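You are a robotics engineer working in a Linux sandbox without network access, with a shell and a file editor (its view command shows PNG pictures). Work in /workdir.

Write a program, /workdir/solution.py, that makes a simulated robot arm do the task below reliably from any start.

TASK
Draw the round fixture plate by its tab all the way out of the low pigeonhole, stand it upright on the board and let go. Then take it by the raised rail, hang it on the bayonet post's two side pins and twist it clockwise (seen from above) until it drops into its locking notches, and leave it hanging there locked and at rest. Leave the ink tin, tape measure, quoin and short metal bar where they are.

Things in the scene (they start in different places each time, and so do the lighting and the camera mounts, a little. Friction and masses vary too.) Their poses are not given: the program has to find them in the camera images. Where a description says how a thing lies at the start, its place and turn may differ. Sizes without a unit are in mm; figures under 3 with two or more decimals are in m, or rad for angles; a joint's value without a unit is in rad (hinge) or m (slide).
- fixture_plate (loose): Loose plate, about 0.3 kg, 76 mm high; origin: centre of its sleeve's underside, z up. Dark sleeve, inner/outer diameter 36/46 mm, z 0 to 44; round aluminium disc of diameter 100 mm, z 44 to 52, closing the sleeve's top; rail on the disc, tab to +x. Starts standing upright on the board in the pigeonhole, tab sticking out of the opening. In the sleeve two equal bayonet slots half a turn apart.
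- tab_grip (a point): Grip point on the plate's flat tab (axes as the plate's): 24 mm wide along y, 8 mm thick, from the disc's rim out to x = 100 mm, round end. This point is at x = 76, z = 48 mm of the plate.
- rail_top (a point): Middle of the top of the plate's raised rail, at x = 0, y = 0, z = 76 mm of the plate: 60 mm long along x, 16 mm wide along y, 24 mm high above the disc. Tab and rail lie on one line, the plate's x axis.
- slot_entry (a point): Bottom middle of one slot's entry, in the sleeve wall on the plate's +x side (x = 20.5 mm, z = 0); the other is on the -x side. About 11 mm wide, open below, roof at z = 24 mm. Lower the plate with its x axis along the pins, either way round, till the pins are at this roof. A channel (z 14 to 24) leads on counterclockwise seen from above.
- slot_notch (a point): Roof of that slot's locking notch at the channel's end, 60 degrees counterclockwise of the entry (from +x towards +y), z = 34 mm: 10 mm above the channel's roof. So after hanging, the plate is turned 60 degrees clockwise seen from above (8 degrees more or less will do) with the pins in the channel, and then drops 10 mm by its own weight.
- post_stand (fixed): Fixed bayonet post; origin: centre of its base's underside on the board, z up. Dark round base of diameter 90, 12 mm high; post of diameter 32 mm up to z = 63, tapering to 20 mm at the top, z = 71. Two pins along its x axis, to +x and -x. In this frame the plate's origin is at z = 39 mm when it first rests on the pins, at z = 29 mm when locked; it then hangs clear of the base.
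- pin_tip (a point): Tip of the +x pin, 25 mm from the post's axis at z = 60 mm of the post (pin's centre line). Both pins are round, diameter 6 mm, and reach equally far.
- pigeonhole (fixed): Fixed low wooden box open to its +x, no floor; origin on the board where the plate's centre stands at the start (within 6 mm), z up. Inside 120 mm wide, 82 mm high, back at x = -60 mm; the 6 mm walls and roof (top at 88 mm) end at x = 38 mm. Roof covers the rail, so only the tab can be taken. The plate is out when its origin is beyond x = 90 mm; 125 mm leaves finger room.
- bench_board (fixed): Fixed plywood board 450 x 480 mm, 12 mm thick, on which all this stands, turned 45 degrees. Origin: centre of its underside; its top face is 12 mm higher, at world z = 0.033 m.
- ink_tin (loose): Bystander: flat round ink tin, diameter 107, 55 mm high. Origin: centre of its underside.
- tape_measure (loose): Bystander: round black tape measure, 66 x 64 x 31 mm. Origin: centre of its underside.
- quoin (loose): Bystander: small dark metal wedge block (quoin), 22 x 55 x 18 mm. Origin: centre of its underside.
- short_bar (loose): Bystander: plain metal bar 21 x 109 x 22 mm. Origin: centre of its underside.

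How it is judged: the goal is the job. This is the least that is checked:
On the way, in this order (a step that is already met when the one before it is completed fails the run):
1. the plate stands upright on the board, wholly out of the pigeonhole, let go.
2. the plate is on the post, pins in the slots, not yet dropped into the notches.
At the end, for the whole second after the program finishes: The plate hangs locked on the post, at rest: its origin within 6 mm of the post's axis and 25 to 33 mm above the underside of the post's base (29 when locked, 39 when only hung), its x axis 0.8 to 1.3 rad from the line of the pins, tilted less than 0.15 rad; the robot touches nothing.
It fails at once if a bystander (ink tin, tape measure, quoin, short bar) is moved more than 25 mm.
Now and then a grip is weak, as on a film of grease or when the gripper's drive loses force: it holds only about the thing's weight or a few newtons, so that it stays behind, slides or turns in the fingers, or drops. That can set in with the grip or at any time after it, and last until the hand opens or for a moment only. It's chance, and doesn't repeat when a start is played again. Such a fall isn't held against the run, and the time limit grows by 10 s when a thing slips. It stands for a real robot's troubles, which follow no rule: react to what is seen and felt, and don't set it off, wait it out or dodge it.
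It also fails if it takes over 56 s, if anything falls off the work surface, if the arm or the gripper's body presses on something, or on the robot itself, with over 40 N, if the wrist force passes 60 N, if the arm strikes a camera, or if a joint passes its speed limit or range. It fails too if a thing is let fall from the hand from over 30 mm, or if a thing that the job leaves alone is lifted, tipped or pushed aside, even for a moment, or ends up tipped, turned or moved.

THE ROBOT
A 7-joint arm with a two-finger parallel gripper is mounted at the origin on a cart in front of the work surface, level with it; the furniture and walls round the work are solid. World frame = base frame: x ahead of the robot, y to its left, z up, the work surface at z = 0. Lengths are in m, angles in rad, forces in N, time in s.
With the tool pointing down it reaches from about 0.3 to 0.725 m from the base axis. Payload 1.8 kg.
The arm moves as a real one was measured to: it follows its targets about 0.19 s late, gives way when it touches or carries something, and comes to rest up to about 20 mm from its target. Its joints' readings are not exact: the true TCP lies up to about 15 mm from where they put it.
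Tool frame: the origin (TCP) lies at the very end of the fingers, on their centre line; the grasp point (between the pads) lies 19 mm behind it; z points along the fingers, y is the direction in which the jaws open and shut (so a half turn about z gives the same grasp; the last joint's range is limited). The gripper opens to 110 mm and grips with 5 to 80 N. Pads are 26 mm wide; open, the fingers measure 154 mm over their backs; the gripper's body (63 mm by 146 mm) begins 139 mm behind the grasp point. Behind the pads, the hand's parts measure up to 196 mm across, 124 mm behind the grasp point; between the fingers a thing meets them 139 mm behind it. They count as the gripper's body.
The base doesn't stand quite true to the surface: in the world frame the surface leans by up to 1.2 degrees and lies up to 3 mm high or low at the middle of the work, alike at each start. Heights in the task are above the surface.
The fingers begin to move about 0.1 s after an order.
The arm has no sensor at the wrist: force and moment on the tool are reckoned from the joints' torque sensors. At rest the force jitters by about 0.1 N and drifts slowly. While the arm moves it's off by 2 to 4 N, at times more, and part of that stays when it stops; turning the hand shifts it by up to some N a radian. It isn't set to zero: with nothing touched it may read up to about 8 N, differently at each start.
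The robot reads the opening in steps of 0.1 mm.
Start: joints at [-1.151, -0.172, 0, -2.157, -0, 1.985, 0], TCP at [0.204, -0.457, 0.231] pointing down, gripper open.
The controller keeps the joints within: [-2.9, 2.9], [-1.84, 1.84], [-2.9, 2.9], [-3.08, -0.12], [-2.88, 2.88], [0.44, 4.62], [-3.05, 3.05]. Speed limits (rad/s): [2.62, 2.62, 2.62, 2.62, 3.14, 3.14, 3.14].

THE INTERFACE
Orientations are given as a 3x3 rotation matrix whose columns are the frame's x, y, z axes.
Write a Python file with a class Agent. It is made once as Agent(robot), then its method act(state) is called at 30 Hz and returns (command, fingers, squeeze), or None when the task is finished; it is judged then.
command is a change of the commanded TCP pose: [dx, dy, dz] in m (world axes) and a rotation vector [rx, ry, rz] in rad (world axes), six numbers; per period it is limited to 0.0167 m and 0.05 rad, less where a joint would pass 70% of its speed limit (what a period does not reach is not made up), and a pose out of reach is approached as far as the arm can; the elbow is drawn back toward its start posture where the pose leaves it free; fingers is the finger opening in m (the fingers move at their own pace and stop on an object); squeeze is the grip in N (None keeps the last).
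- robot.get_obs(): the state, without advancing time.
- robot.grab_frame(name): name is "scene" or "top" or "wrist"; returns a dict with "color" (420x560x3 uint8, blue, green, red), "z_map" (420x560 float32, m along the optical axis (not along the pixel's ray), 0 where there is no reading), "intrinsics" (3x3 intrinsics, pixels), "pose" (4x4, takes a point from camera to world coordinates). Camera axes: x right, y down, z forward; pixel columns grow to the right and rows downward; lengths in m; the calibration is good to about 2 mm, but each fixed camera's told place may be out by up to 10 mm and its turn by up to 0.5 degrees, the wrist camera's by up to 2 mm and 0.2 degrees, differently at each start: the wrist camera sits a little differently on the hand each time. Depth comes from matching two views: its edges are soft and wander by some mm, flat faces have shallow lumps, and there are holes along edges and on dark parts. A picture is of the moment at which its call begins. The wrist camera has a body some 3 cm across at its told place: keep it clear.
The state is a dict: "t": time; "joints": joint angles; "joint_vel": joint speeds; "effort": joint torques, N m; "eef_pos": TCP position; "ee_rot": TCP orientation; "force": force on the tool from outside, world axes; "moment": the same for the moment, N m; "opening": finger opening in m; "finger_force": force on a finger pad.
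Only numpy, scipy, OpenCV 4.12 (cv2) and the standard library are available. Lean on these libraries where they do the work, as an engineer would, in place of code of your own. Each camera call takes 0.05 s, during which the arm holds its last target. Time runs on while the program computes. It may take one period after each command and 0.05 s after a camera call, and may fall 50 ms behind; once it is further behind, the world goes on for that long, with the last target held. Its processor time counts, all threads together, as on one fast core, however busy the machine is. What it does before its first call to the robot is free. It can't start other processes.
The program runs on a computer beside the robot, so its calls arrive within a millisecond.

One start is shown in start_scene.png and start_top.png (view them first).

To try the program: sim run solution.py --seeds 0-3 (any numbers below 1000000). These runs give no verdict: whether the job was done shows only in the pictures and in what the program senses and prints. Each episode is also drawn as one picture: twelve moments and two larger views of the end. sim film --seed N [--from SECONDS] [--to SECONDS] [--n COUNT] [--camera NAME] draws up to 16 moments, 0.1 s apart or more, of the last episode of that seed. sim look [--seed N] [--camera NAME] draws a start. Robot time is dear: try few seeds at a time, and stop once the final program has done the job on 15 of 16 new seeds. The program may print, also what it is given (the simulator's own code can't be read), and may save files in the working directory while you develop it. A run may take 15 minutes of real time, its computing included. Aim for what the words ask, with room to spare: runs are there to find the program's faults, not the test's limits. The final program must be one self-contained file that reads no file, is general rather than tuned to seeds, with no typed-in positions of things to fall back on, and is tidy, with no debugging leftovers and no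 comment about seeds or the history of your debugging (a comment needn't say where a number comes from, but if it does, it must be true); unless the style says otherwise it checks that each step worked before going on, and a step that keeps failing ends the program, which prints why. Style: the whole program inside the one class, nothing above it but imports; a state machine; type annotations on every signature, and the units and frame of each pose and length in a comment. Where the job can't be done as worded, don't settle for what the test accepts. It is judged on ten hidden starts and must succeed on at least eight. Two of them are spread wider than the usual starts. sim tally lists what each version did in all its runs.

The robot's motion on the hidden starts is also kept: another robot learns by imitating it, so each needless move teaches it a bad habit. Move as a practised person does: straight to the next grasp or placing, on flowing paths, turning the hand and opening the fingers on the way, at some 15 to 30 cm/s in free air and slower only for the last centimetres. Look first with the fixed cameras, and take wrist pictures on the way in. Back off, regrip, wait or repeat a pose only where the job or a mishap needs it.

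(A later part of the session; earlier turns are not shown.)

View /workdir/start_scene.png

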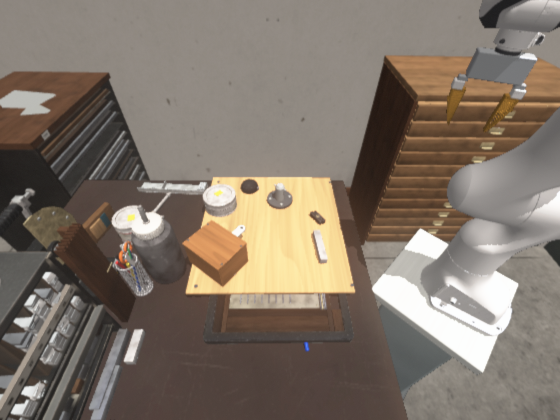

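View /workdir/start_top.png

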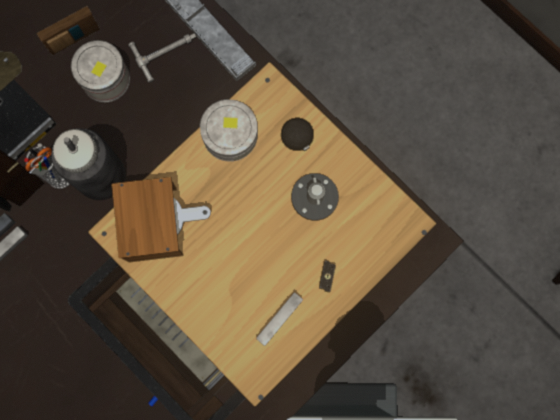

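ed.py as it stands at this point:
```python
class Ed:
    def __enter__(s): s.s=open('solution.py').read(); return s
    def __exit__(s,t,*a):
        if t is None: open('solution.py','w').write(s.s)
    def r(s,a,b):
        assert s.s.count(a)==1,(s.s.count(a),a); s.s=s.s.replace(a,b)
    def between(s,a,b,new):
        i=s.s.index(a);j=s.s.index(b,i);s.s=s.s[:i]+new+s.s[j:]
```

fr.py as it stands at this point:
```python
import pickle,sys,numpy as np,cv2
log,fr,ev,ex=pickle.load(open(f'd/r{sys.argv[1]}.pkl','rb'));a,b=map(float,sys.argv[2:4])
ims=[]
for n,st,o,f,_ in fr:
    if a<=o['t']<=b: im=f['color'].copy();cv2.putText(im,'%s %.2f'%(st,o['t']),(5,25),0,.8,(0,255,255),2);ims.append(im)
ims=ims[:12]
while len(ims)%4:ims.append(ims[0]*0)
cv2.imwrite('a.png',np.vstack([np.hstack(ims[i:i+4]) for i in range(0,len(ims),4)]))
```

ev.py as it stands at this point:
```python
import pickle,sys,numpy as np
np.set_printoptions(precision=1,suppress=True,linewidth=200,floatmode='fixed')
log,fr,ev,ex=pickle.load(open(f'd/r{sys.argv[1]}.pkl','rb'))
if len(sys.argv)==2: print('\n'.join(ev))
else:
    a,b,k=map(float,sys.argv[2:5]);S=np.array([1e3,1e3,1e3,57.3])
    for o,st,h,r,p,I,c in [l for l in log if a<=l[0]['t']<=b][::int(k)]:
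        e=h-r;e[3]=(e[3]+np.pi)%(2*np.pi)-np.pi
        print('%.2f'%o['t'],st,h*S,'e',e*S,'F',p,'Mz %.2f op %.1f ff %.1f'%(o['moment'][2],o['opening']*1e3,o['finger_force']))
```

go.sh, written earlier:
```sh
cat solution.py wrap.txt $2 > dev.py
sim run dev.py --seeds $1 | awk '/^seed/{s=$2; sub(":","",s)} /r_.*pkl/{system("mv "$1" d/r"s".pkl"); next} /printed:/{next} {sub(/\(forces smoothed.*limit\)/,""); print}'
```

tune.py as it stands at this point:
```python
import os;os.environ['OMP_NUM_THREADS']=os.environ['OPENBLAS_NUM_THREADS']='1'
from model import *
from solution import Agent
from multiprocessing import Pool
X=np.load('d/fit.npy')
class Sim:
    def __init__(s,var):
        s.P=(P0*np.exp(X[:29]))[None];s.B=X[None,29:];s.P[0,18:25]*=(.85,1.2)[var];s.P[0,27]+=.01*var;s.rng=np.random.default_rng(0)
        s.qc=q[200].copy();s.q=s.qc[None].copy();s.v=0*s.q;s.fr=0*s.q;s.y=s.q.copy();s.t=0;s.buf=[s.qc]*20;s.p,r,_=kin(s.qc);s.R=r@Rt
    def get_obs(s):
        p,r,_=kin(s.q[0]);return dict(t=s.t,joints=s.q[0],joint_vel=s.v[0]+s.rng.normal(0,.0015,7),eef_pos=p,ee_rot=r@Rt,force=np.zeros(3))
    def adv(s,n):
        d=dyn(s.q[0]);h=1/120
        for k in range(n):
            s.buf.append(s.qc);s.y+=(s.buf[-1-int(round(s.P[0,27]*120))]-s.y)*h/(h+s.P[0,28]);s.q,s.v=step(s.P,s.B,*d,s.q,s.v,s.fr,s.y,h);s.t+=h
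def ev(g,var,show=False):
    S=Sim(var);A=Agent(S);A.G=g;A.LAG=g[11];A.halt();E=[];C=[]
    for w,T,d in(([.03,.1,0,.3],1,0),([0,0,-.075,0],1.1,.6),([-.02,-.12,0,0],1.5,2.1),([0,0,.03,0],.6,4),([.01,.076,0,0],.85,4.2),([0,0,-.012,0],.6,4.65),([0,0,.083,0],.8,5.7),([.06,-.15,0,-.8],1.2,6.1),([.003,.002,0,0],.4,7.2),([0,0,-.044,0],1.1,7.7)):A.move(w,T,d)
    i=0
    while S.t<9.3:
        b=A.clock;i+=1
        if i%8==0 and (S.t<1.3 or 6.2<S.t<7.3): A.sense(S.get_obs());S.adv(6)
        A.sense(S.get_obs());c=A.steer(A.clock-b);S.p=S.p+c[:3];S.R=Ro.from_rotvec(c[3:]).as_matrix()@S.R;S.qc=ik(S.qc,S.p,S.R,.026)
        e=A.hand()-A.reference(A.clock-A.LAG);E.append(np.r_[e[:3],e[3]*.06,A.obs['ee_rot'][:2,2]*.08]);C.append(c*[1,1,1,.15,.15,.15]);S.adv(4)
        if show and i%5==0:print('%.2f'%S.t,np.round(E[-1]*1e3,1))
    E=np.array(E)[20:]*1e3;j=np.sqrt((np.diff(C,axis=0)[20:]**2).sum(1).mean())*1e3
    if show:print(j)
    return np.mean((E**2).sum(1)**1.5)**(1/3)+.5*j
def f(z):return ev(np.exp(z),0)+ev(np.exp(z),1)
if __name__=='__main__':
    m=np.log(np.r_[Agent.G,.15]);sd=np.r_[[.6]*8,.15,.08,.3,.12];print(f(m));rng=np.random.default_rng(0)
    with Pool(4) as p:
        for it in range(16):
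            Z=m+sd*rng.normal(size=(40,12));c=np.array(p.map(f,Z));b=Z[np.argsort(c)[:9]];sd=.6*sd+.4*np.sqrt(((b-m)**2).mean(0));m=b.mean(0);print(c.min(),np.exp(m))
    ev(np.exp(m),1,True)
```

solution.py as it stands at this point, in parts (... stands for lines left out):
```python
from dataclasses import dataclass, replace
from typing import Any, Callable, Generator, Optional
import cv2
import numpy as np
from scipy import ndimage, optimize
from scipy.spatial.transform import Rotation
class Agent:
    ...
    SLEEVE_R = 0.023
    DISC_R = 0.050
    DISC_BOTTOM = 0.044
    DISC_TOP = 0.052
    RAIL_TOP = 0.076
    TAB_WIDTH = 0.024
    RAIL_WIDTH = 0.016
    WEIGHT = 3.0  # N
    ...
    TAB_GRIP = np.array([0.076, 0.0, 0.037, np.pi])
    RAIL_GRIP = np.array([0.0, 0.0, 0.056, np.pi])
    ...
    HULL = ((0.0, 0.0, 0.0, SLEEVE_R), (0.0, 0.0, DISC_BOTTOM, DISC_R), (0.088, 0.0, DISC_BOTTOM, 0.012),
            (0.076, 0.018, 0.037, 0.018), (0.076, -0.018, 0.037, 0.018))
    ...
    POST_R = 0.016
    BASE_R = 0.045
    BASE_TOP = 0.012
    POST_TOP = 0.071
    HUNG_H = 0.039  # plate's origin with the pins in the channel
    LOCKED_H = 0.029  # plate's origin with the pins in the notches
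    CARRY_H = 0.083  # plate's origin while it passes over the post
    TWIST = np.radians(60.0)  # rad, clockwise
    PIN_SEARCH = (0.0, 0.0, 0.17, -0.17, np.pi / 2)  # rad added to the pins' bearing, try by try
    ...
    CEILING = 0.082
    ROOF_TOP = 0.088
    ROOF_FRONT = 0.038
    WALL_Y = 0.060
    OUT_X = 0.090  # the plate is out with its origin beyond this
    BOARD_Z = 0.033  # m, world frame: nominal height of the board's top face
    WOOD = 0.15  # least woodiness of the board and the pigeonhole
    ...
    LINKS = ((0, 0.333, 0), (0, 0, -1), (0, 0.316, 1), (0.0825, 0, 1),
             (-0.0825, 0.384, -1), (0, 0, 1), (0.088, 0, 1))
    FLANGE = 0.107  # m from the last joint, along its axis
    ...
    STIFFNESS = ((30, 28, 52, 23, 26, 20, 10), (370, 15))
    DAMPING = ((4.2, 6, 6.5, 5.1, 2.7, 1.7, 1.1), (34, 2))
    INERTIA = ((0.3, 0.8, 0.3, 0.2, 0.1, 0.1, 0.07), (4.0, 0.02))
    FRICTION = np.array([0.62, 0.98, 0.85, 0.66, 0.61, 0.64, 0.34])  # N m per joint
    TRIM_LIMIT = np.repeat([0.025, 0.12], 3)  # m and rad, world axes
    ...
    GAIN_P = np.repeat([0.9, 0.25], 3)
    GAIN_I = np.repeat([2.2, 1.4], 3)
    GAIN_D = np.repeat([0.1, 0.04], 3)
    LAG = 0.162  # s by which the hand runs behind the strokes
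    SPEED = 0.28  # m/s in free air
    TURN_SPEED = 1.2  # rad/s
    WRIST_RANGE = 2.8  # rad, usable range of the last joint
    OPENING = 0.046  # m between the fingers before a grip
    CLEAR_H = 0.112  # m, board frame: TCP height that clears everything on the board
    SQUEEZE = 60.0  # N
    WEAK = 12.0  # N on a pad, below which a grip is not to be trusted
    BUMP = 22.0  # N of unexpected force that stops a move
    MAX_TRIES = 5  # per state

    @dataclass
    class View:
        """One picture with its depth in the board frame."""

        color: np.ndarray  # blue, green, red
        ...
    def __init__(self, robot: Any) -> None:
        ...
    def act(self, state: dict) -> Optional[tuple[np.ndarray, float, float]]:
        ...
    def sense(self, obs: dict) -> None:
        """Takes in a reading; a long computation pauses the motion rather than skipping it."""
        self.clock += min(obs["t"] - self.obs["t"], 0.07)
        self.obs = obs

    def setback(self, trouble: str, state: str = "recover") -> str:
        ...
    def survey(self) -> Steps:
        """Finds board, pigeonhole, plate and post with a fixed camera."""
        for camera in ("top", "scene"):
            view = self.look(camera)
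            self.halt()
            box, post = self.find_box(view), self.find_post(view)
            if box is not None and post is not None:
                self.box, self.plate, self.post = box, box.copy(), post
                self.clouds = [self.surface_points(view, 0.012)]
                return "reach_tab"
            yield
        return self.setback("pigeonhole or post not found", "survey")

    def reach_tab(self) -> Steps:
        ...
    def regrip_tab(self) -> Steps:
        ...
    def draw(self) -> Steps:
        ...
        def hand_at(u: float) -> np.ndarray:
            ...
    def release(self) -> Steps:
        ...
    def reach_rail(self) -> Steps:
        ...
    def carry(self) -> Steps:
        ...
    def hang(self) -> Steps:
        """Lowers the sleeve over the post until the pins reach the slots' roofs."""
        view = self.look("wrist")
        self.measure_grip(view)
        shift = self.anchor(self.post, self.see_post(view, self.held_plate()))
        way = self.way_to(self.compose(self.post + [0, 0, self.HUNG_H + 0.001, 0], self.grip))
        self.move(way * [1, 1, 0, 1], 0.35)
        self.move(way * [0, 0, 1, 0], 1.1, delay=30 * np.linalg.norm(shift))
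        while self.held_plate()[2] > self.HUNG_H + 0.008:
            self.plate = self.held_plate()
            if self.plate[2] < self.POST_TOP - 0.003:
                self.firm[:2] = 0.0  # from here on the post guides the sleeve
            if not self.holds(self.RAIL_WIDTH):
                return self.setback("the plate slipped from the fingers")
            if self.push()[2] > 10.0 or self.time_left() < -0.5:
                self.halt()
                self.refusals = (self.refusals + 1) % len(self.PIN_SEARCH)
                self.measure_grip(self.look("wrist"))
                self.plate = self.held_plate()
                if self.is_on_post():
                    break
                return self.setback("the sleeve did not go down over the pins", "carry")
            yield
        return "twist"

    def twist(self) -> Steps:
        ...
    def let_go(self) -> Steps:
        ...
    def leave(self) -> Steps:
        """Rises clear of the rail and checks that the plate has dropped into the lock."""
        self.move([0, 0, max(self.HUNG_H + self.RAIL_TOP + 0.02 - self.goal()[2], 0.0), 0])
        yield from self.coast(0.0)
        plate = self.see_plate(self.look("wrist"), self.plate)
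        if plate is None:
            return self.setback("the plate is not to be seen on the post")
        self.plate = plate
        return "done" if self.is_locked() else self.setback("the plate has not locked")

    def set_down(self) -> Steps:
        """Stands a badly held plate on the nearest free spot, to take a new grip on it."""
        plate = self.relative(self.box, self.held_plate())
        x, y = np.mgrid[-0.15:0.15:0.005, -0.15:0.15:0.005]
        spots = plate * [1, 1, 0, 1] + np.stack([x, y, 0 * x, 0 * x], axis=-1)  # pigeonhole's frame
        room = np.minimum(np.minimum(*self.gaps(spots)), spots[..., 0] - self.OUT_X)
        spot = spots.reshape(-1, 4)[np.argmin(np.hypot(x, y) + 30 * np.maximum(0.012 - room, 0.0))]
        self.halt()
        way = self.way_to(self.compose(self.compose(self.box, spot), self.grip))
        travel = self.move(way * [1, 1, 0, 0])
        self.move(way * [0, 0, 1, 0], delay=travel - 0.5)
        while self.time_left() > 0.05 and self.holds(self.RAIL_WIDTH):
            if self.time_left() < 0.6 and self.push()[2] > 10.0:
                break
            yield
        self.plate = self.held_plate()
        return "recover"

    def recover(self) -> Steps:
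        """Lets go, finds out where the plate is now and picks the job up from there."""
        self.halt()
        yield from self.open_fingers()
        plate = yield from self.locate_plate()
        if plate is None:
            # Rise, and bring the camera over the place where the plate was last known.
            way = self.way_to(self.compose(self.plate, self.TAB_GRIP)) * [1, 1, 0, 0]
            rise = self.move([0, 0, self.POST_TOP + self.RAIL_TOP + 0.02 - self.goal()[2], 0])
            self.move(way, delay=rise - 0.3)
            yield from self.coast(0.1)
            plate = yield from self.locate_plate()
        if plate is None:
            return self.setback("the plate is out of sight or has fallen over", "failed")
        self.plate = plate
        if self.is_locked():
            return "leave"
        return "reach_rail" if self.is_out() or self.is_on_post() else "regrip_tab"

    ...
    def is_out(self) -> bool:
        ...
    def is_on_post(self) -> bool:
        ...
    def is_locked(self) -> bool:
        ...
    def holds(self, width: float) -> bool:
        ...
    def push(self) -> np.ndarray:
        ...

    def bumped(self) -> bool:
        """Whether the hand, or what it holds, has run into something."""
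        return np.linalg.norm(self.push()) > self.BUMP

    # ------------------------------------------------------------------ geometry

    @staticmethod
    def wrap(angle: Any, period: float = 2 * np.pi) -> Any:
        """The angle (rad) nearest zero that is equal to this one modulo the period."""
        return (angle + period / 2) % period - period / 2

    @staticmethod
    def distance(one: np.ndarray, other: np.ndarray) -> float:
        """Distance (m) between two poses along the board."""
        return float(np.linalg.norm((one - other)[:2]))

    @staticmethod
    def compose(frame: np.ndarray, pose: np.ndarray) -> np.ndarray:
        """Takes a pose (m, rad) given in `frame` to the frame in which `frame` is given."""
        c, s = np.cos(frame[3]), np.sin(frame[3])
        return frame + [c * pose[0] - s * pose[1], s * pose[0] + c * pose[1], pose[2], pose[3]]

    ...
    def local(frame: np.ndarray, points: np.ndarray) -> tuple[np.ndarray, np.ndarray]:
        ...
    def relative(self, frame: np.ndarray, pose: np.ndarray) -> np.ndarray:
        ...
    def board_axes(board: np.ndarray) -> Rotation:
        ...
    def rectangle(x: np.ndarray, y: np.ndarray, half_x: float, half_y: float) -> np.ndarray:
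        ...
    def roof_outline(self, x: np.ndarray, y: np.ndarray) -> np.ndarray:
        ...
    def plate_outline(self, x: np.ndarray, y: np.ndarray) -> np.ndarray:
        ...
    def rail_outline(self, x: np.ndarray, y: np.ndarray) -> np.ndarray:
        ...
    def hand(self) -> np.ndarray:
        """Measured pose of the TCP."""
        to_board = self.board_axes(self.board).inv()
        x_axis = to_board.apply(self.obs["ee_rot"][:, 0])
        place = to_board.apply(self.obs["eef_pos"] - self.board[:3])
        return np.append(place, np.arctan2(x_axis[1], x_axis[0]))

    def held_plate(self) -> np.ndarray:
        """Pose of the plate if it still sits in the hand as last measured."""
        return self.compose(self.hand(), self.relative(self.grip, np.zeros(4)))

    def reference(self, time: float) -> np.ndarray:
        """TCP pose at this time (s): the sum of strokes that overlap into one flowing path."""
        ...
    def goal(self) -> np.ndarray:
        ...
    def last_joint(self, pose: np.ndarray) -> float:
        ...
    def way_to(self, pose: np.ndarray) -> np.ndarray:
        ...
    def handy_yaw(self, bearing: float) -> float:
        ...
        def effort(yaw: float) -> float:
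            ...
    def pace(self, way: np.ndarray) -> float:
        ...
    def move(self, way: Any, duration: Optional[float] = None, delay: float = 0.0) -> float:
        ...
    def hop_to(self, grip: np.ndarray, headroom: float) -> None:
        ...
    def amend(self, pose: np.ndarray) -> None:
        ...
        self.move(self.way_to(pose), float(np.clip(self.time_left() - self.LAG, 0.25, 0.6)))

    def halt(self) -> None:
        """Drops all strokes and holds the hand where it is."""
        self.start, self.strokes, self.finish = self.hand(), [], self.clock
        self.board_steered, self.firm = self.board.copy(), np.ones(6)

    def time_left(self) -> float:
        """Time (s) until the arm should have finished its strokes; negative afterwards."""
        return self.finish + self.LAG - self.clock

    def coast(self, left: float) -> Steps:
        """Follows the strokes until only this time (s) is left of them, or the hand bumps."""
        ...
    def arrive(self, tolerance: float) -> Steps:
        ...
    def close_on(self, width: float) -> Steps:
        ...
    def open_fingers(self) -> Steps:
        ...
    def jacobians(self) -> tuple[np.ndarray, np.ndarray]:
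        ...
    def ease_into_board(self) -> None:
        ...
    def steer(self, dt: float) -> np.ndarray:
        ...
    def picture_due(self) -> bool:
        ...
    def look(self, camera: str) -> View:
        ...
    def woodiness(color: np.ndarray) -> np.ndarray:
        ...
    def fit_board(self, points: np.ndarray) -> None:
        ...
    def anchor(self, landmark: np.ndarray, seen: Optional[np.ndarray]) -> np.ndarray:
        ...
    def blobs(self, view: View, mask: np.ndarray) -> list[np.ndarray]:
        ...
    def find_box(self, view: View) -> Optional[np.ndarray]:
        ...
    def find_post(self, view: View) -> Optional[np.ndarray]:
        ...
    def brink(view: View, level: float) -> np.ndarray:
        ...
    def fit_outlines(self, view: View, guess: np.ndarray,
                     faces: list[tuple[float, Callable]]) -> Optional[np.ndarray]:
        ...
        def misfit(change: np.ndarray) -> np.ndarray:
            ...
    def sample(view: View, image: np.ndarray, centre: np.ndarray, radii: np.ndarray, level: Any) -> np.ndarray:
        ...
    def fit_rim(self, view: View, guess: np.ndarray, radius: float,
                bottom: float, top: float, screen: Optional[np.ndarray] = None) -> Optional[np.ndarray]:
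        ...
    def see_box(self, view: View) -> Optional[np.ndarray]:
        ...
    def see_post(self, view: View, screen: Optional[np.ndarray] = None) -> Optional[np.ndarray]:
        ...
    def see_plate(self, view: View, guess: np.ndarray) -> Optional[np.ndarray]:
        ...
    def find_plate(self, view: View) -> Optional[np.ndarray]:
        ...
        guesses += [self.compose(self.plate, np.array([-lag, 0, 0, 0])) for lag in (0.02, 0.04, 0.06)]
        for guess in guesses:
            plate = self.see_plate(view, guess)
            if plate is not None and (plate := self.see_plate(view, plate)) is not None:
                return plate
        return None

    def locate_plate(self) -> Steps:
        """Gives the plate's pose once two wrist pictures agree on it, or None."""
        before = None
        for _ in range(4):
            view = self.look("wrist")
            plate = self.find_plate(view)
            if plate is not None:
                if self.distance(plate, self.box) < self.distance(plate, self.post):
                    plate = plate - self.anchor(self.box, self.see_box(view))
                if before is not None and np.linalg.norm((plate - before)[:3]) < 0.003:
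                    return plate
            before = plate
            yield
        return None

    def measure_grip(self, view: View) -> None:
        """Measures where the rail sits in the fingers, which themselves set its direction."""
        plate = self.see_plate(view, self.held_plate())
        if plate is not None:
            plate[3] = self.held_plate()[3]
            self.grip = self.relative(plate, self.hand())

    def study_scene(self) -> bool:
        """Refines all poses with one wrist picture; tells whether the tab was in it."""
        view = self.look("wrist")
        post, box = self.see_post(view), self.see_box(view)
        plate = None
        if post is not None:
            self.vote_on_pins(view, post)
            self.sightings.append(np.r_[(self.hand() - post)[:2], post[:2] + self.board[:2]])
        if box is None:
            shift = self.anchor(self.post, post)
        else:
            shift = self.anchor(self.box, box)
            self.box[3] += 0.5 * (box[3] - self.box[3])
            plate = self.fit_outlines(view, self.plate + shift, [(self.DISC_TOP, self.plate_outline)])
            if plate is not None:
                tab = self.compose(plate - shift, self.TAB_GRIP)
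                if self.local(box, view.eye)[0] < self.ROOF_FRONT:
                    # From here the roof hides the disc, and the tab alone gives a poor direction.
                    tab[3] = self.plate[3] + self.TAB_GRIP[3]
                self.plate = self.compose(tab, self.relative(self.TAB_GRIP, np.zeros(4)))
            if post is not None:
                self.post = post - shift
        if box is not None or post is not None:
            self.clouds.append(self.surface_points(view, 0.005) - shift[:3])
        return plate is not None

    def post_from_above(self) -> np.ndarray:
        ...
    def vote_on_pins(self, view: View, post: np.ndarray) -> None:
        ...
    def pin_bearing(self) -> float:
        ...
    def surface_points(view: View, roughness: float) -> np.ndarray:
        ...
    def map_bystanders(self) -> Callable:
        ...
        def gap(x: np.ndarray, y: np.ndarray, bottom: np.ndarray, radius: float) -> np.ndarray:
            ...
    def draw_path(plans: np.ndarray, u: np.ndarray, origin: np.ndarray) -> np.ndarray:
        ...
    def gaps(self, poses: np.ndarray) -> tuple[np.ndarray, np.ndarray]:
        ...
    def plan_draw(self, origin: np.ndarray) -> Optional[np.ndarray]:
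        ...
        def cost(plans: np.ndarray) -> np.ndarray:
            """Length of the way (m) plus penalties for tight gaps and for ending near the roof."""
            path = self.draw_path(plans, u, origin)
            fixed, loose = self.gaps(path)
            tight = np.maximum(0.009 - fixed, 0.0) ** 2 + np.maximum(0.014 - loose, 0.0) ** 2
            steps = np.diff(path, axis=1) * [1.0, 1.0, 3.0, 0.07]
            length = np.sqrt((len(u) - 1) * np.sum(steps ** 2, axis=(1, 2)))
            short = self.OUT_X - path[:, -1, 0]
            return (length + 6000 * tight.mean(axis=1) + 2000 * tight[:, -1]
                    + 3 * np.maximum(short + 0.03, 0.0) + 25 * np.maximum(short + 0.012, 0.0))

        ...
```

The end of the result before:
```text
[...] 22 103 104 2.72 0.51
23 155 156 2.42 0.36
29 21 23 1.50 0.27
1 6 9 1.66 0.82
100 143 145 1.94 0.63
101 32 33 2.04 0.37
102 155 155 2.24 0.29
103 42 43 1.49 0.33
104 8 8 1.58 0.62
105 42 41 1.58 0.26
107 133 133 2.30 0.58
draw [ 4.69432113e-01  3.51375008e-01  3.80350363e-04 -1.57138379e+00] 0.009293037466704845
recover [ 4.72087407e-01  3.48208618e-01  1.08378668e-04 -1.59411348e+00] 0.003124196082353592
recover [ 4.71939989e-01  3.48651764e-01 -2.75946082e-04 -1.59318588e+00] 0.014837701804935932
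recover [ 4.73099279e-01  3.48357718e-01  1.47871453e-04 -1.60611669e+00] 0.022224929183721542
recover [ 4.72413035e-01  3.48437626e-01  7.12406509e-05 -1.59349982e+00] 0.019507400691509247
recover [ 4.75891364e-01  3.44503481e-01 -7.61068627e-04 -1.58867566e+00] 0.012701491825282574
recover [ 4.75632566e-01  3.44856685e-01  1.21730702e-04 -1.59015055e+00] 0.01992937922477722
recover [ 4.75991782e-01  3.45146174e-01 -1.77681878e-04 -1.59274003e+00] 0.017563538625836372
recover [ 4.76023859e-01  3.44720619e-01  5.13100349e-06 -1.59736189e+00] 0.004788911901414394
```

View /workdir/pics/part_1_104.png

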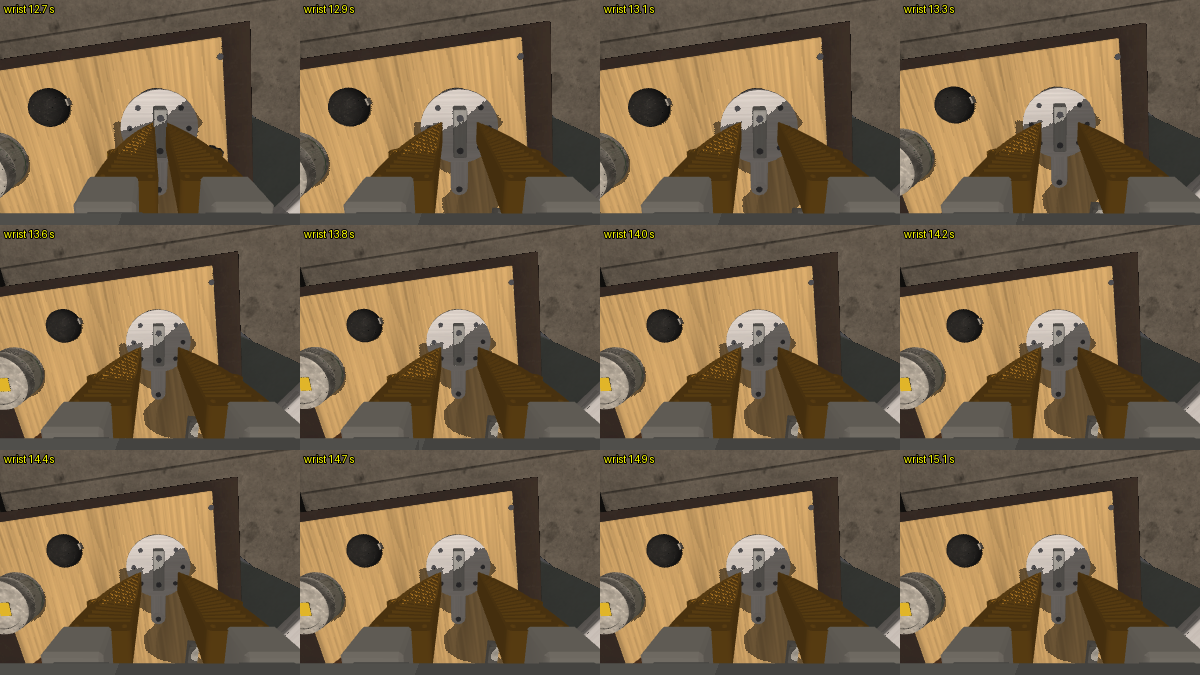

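```bash
cd /workdir; python3 - <<'E'
from ed import Ed
with Ed() as e:
    e.between("        yield from self.coast(0.0)\n        plate = self.see_plate","        return \"done\" if","""        yield from self.coast(0.3)
        plate = yield from self.locate_plate()
        if plate is None:
            return self.setback("the plate is not to be seen at rest")
        self.plate = plate
        yield from self.coast(0.0)
""")
    e.r("checks that the plate has dropped into the lock.","checks that the plate rests in the lock.")
    e.between("    def locate_plate(","    def measure_grip(",'''    def locate_plate(self) -> Steps:
        """Gives the plate's pose once two wrist pictures show it at rest, or None."""
        before, tilt = None, 0.0
        for count in range(8):
            view = self.look("wrist")
            plate = self.find_plate(view)
            if plate is not None:
                if self.distance(plate, self.box) < self.distance(plate, self.post):
                    plate = plate - self.anchor(self.box, self.see_box(view))
                if before is not None and np.linalg.norm((plate - before)[:3]) < 0.003:
                    if abs(self.tilt - tilt) < 0.015:
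                        return plate
            elif before is None and count > 0:
                break
            before, tilt = plate, self.tilt
            while not self.picture_due():
                yield
        return None

''')
E
inj(){ cat > inj.txt <<E

_B2=Agent
class Agent(_B2):
    _t0=None
    def act(s,st):
        o=super().act(st)
        if o is None: return o
        if s._t0 is None and s.state=='$2': s._t0=st['t']
        if s._t0 is not None and $3<st['t']-s._t0<$3+$4 and o[1]==0: return o[0],$5,5
        return o
E
echo "## $*"; bash go.sh $1 inj.txt | grep -v "1 run"; }
declare -f inj > inj.sh
inj 106 draw 0.8 0.3 0.026; inj 105 carry 0.1 0.6 0.018; inj 101 carry 1.2 0.3 0.018; inj 102 hang 0.1 0.3 0.018; inj 107 twist 0.7 0.9 0.04;  inj 103 carry 1.35 0.3 0.018
```

```text
## 106 draw 0.8 0.3 0.026
seed 106: ran (16.84 s, 0.07 s of it while the program computed)
  peaks : {'wrist_N': 5.55, 'joint_speed': 0.39}
    5.2 s, draw: the tab slides in the fingers
    Done: the plate hangs locked on the post.
     reach_tab@0.0 draw@4.0 recover@5.2 regrip_tab@5.8 draw@6.5 release@7.9 reach_rail@8.1 carry@9.5 hang@11.4 twist@12.4 let_go@14.3 leave@14.5 done@15.4
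    final rel post [-0.4 -6.4 28.2 -58.7] tilt 0.133
seed 106 drawn, picture: /workdir/pics/film_56_106.png
## 105 carry 0.1 0.6 0.018
seed 105: ran (17.62 s, 0.17 s of it while the program computed)
  peaks : {'wrist_N': 4.55, 'joint_speed': 0.4}
    7.9 s, carry: the grip on the rail is giving way
    Done: the plate hangs locked on the post.
     reach_tab@0.0 draw@4.5 release@6.2 reach_rail@6.3 carry@7.8 set_down@7.9 recover@8.7 reach_rail@9.2 carry@10.0 hang@12.2 twist@13.2 let_go@15.1 leave@15.3 done@16.2
    final rel post [1.5 -7.1 28.3 -56.8] tilt 0.133
seed 105 drawn, picture: /workdir/pics/film_57_105.png
## 101 carry 1.2 0.3 0.018
seed 101: ran (12.73 s)
  peaks : {'wrist_N': 5.82, 'joint_speed': 0.24}
    8.7 s, carry: the grip on the rail is giving way
    11.4 s, recover: the plate is out of sight or has fallen over
    Giving up: the plate is out of sight or has fallen over.
     reach_tab@0.0 draw@4.2 release@5.9 reach_rail@6.0 carry@7.5 set_down@8.7 recover@9.2 failed@11.4
    final rel post [-70.8 -141.6 66.8 43.7] tilt 0.008
seed 101 drawn, picture: /workdir/pics/film_58_101.png
## 102 hang 0.1 0.3 0.018
seed 102: ran (16.23 s, 0.13 s of it while the program computed)
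  peaks : {'wrist_N': 8.86, 'joint_speed': 0.4}
    10.3 s, hang: the plate slipped from the fingers
    Done: the plate hangs locked on the post.
     reach_tab@0.0 draw@3.8 release@5.5 reach_rail@5.6 carry@7.1 hang@9.7 recover@10.3 reach_rail@10.8 twist@11.8 let_go@13.7 leave@13.9 done@14.8
    final rel post [0.9 -5.4 28.7 -59.9] tilt 0.129
seed 102 drawn, picture: /workdir/pics/film_59_102.png
## 107 twist 0.7 0.9 0.04
seed 107: ran (14.6 s, 0.07 s of it while the program computed)
  peaks : {'wrist_N': 5.62, 'joint_speed': 0.4}
    Done: the plate hangs locked on the post.
     reach_tab@0.0 draw@4.0 release@5.6 reach_rail@5.8 carry@7.2 hang@9.2 twist@10.2 let_go@12.1 leave@12.3 done@13.2
    final rel post [-0.1 -5.8 28.6 -58.5] tilt 0.133
seed 107 drawn, picture: /workdir/pics/film_60_107.png
## 103 carry 1.35 0.3 0.018
seed 103: ran (12.61 s, 0.07 s of it while the program computed)
  peaks : {'wrist_N': 4.08, 'joint_speed': 0.3}
    8.7 s, carry: the grip on the rail is giving way
    11.3 s, recover: the plate is out of sight or has fallen over
    Giving up: the plate is out of sight or has fallen over.
     reach_tab@0.0 draw@4.0 release@5.7 reach_rail@5.9 carry@7.3 set_down@8.7 recover@9.1 failed@11.3
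    final rel post [-13.2 -73.8 82.4 37.9] tilt 0.007
seed 103 drawn, picture: /workdir/pics/film_61_103.png
```

```bash
cd /workdir; cp d/r101.pkl d/r9101.pkl; cp d/r103.pkl d/r9103.pkl; python3 fr.py 101 8.3 12; cp a.png b.png; python3 fr.py 103 8.3 12; python3 -c "
import cv2,numpy as np
cv2.imwrite('a.png',cv2.resize(np.vstack([cv2.imread('b.png'),cv2.imread('a.png')]),None,fx=.8,fy=.8))"; python3 ev.py 101 8.5 9.6 2
```

View /workdir/a.png

```text
8.50 carry [540.0 216.5 139.2  86.0] e [-0.2 -1.1  0.5 -0.5] F [2.8 0.7 0.6] Mz -1.62 op 13.6 ff 60.0
8.57 carry [540.0 204.7 138.3  83.1] e [-1.3 -0.6 -0.3  0.2] F [2.3 1.2 0.5] Mz -1.52 op 13.6 ff 60.0
8.63 carry [541.1 192.1 137.9  79.5] e [-1.6 -0.1 -0.7  0.4] F [ 0.5 -1.3 -1.7] Mz -1.53 op 13.6 ff 60.0
8.70 set_down [543.8 178.6 138.0  75.3] e [0.0 0.0 0.0 0.0] F [0.0 0.0 0.0] Mz -1.67 op 15.5 ff 5.1
8.77 set_down [546.7 164.6 138.1  71.3] e [  3.0 -14.0   0.2  -4.0] F [-1.2 -0.2  0.3] Mz -1.41 op 15.6 ff 5.0
8.83 set_down [548.8 153.4 139.0  68.9] e [  5.1 -25.2   1.0  -6.4] F [ 0.4 -5.6  3.7] Mz -1.67 op 17.4 ff 0.3
8.90 set_down [549.5 153.7 141.0  69.1] e [  5.7 -24.9   3.0  -6.2] F [-0.1 -6.3  4.6] Mz -1.66 op 17.9 ff 0.0
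8.97 set_down [547.5 167.6 142.3  71.6] e [  3.8 -11.0   4.5  -3.7] F [ 1.9 -3.1  5.5] Mz -2.00 op 18.0 ff 0.0
9.03 set_down [543.8 186.0 140.9  74.4] e [ 0.1  7.4  4.5 -0.9] F [-2.3  3.3  5.1] Mz -1.43 op 18.0 ff 0.0
9.10 set_down [541.5 195.3 135.7  75.9] e [-2.3 16.7  3.1  0.6] F [-2.5  5.3  6.5] Mz -1.43 op 18.0 ff 0.0
9.17 set_down [541.9 191.4 127.1  76.6] e [-1.9 12.8  1.5  1.3] F [-2.5  2.0  5.1] Mz -1.37 op 6.6 ff 0.0
9.23 recover [544.3 181.5 116.6  76.8] e [ 1.4 -5.0 -5.4  0.0] F [ 0.9 -2.2 -0.9] Mz -1.47 op 1.6 ff 0.0
9.30 recover [546.0 175.3 105.6  76.5] e [  3.1 -11.3 -16.5  -0.2] F [ 0.7 -4.8 -3.7] Mz -1.39 op 0.4 ff 0.0
9.37 recover [543.9 176.2  98.6  76.8] e [  0.9 -10.3 -23.4   0.1] F [ 1.0 -2.6 -4.7] Mz -1.32 op 14.7 ff 0.0
9.48 recover [541.7 190.9 111.2  77.8] e [ -1.1   4.5 -11.4   1.1] F [-0.3 -0.5 -2.0] Mz -1.56 op 42.6 ff 0.0
9.55 recover [543.6 197.7 125.8  78.1] e [ 0.8 11.2  3.2  1.4] F [1.0 0.6 1.1] Mz -1.66 op 45.2 ff 0.0
```

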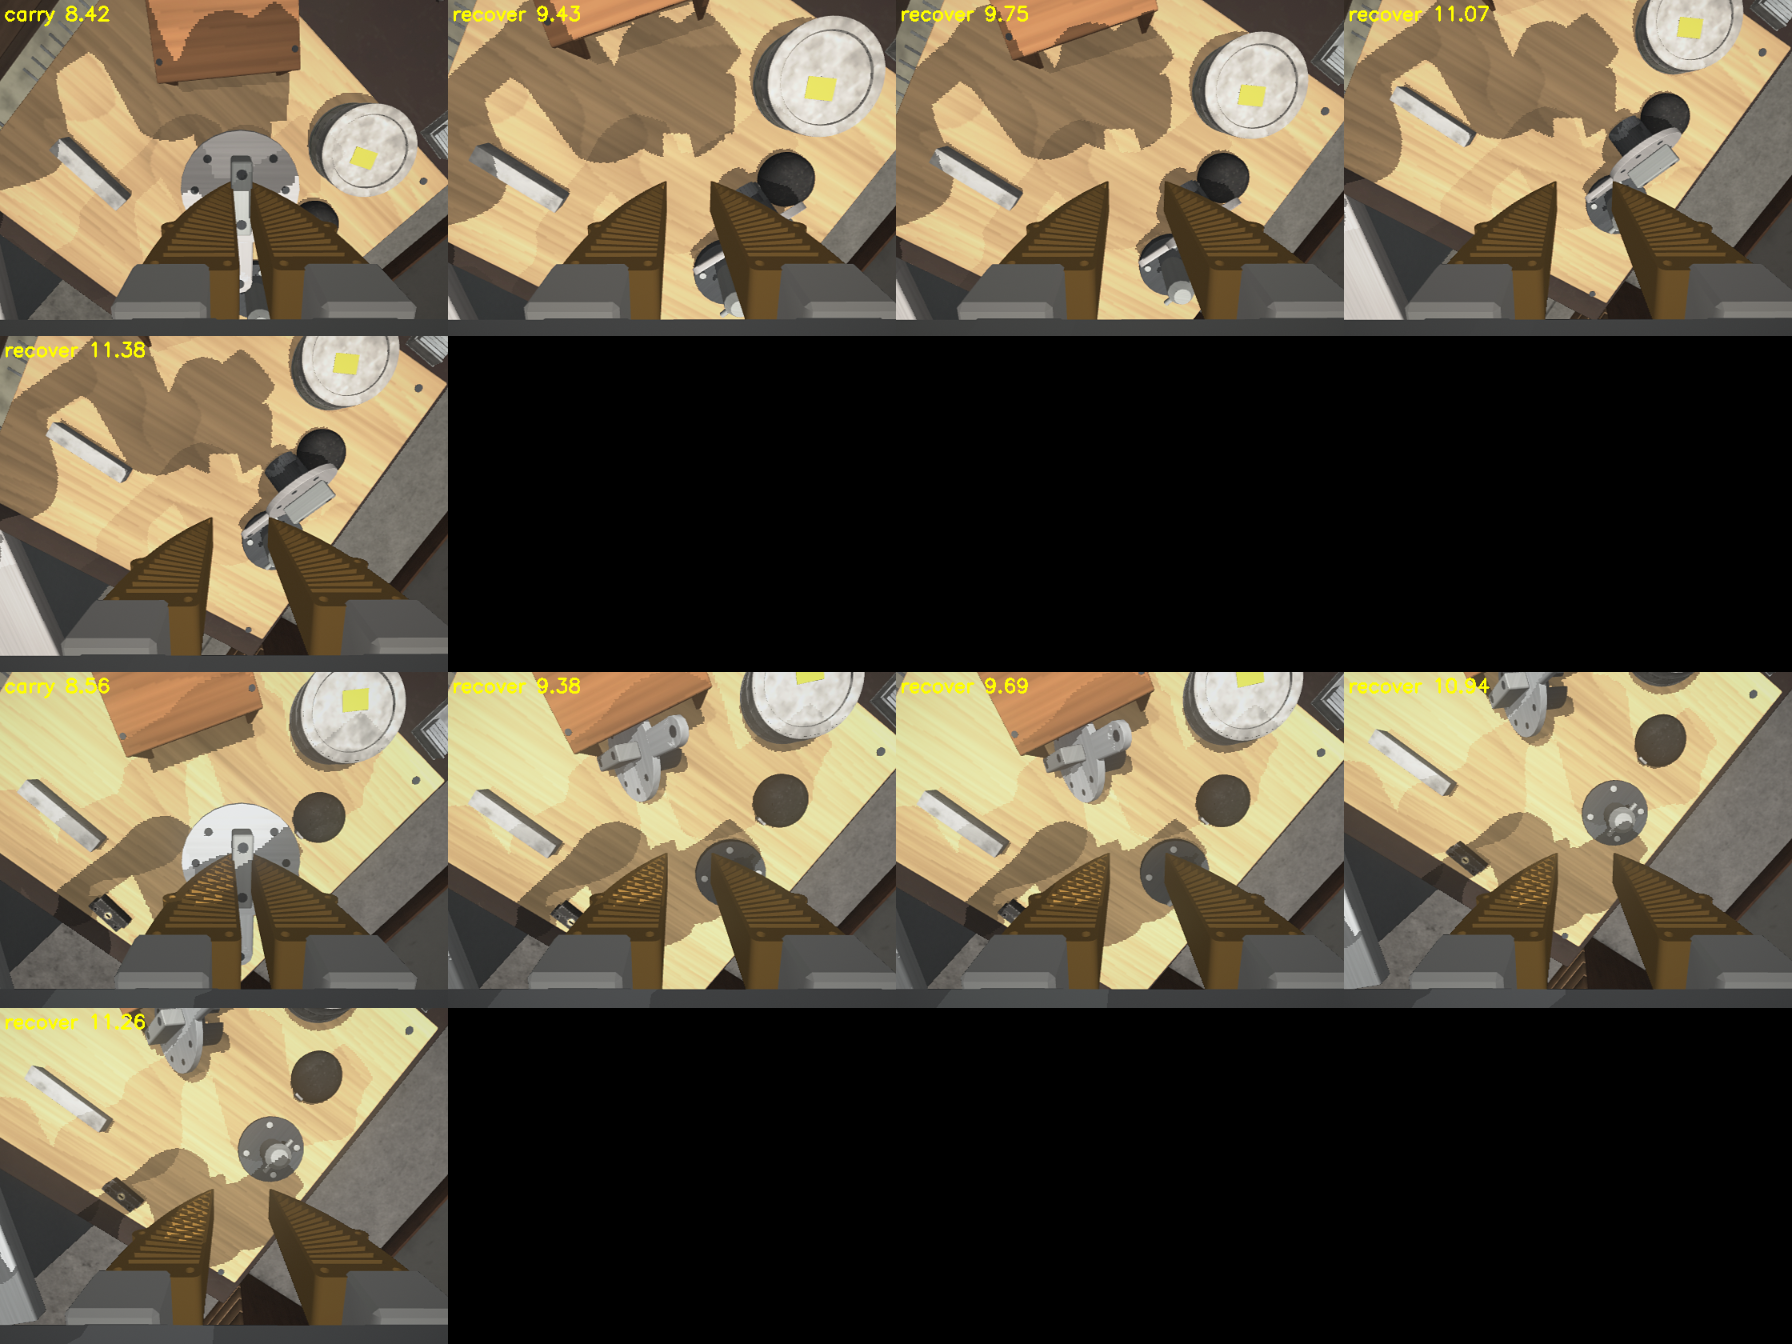

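```bash
cd /workdir; python3 - <<'E'
from ed import Ed
with Ed() as e:
    e.r("    def time_left(",'''    def brake(self) -> None:
        """Drops all strokes and rolls to a stop without a jolt; after a bump, stops at once."""
        if np.linalg.norm((self.hand() - self.reference(self.clock - self.LAG))[:3]) > 0.007:
            self.halt()
            return
        now, duration = self.reference(self.clock), 0.35  # pose, s
        speed = (now - self.reference(self.clock - 0.02)) / 0.02  # m/s and rad/s, board axes
        # The slowing half of a stroke whose top speed is the present one.
        self.start, self.strokes, self.finish = now - speed * duration / 2, [], self.clock
        self.move(speed * duration, 2 * duration, delay=-duration)

    def time_left(''')
    e.r("rolls to a stop without a jolt; after a bump, stops at once.","rolls to a stop without a jolt; if held up, stops at once.")
    e.r("""        plate = self.relative(self.box, self.held_plate())
        x, y = np.mgrid""","""        self.brake()
        plate = self.relative(self.box, self.plate_at(self.goal(), self.grip))
        x, y = np.mgrid""")
    e.r("""0.0))]
        self.halt()
""","""0.0))]
""")
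    e.r("""from there.\"\"\"
        self.halt()
""","""from there.\"\"\"
        self.brake()
""")
    e.r("        return self.compose(self.hand(), self.relative(self.grip, np.zeros(4)))\n","        return self.plate_at(self.hand(), self.grip)\n")
    e.r("self.compose(tab, self.relative(self.TAB_GRIP, np.zeros(4)))","self.plate_at(tab, self.TAB_GRIP)")
    e.r("    def held_plate(",'''    def plate_at(self, hand: np.ndarray, grip: np.ndarray) -> np.ndarray:
        """Pose of the plate for this TCP pose and this grip (m, rad, plate's frame)."""
        return self.compose(hand, self.relative(grip, np.zeros(4)))

    def held_plate(''')
    e.r("""        self.clock += min(obs["t"] - self.obs["t"], 0.07)
""","""        dt = min(obs["t"] - self.obs["t"], 0.07)
        self.clock += dt
        self.force_zero += np.clip(obs["force"] - self.force_zero, -self.DRIFT * dt, self.DRIFT * dt)
""")
    e.r("    MAX_TRIES =","    DRIFT = 2.0  # N/s of change in the force reading that is put down to drift\n    MAX_TRIES =")
    e.r("    OPENING = 0.046","    REACH = (0.32, 0.70)  # m from the base's axis, usable with the tool pointing down\n    OPENING = 0.046")
    e.r("""            return (length + 6000""","""            hand = np.array([self.compose(self.compose(self.box, end), self.TAB_GRIP) for end in path[:, -1]]).T
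            radius = np.hypot(hand[0], hand[1])
            strain = (np.maximum(np.abs(self.last_joint(hand)) - self.WRIST_RANGE, 0.0)
                      + 10 * np.abs(radius - np.clip(radius, *self.REACH)))
            return (length + strain + 6000""")
    e.r("""            hand = np.array([self.compose(self.compose(self.box, end), self.TAB_GRIP) for end in path[:, -1]]).T
""","""            hand = self.compose(self.compose(self.box, path[:, -1]), self.TAB_GRIP).T
""")
    e.between('        """Takes a pose (m, rad) given','    @staticmethod\n    def local','''        """Takes poses (m, rad) given in `frame` to the frame in which `frame` is given."""
        c, s = np.cos(frame[..., 3]), np.sin(frame[..., 3])
        x, y, h, yaw = np.moveaxis(pose, -1, 0)
        return frame + np.stack(np.broadcast_arrays(c * x - s * y, s * x + c * y, h, yaw), axis=-1)

''')
E
cat > syn.py <<'E'
import os;os.environ['OMP_NUM_THREADS']=os.environ['OPENBLAS_NUM_THREADS']='1'
import pickle,numpy as np,time,glob
from solution import Agent
import solution
from multiprocessing import Pool
o=pickle.load(open('d/s0.pkl','rb'))[0]
class R:
    def get_obs(s):return o
de=solution.optimize.differential_evolution
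def f(sd):
    g=np.random.default_rng(sd);A=Agent(R());A.box=np.array([.47,.3,0,-1.6+g.uniform(-.55,.55)]);org=np.r_[g.uniform(-.004,.004,2),0,g.uniform(-.05,.05)];A.plate=A.compose(A.box,org)
    while 1:
        p=np.r_[g.uniform(.11,.25),g.uniform(-.1,.12),0,0]
        if A.plate_outline(*p[:2])>.042:break
    A.post=A.compose(A.box,p);A.pin_votes[g.integers(360)]=5
    P=np.mgrid[-.04:.4:.002,-.22:.22:.002].reshape(2,-1).T
    while 1:
        b=np.r_[g.uniform(.06,.2),g.uniform(-.15,-.01),0,g.uniform(0,3.14)];m=A.rectangle(*A.local(b,P),.0545,.0105)<0
        if A.roof_outline(*P[m].T).min()>.025 and np.linalg.norm(P[m]-p[:2],axis=1).min()>.06:break
    C=A.compose(A.box,np.c_[P,m*.022,0*m])[:,:3];A.clouds=[C,C];A.bystander_gap=A.map_bystanders();out=[]
    for big in (0,1):
        solution.optimize.differential_evolution=(lambda *a,**k:de(*a,**{**k,'popsize':25,'maxiter':500,'strategy':'rand1bin'})) if big else de
        pl=A.plan_draw(org)
        r=None if pl is None else [round(float(a.min())*1e3,1) for a in A.gaps(A.draw_path(pl[:,None],np.linspace(0,1,61),org))]+[round(pl[6]*1e3),round(max(pl[9],0)*1e3)]
        out.append(r)
        if r and r[0]>1.5 and r[1]>6 and r[3]<4:return None
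    return sd,(p[:2]*1e3).round().tolist(),(b[:2]*1e3).round().tolist(),out
with Pool(4) as p:
    for r in p.map(f,range(100)):
        if r:print(r)
for fn in glob.glob('d/r*.pkl'):
    log=pickle.load(open(fn,'rb'))[0];m=[l[0]['moment'][2] for l in log if l[1]=='twist']
    if m:print('%.2f/%.0f'%(np.abs(np.array(m)-m[0]).max(),max(np.linalg.norm(l[4]) for l in log)),end=' ')
E
python3 syn.py
```

```text
(4, [195.0, -17.0], [84.0, -28.0], [None, None])
(10, [182.0, -70.0], [103.0, -14.0], [None, None])
(23, [201.0, 88.0], [91.0, -50.0], [[-0.6, 2.7, 121, 0], [-0.5, 2.9, 122, 0]])
(44, [133.0, 89.0], [107.0, -55.0], [[-0.5, 6.0, 140, 0], [-0.1, 5.2, 143, 0]])
(90, [207.0, -72.0], [78.0, -33.0], [None, None])
0.17/5 0.13/8 0.59/8 0.48/9 0.21/6 0.39/6 0.48/10 0.34/8 0.91/10 0.17/15 0.29/7 0.18/5 0.22/12 0.48/4 0.83/9 0.12/12 0.07/6 0.25/5 0.25/5
```

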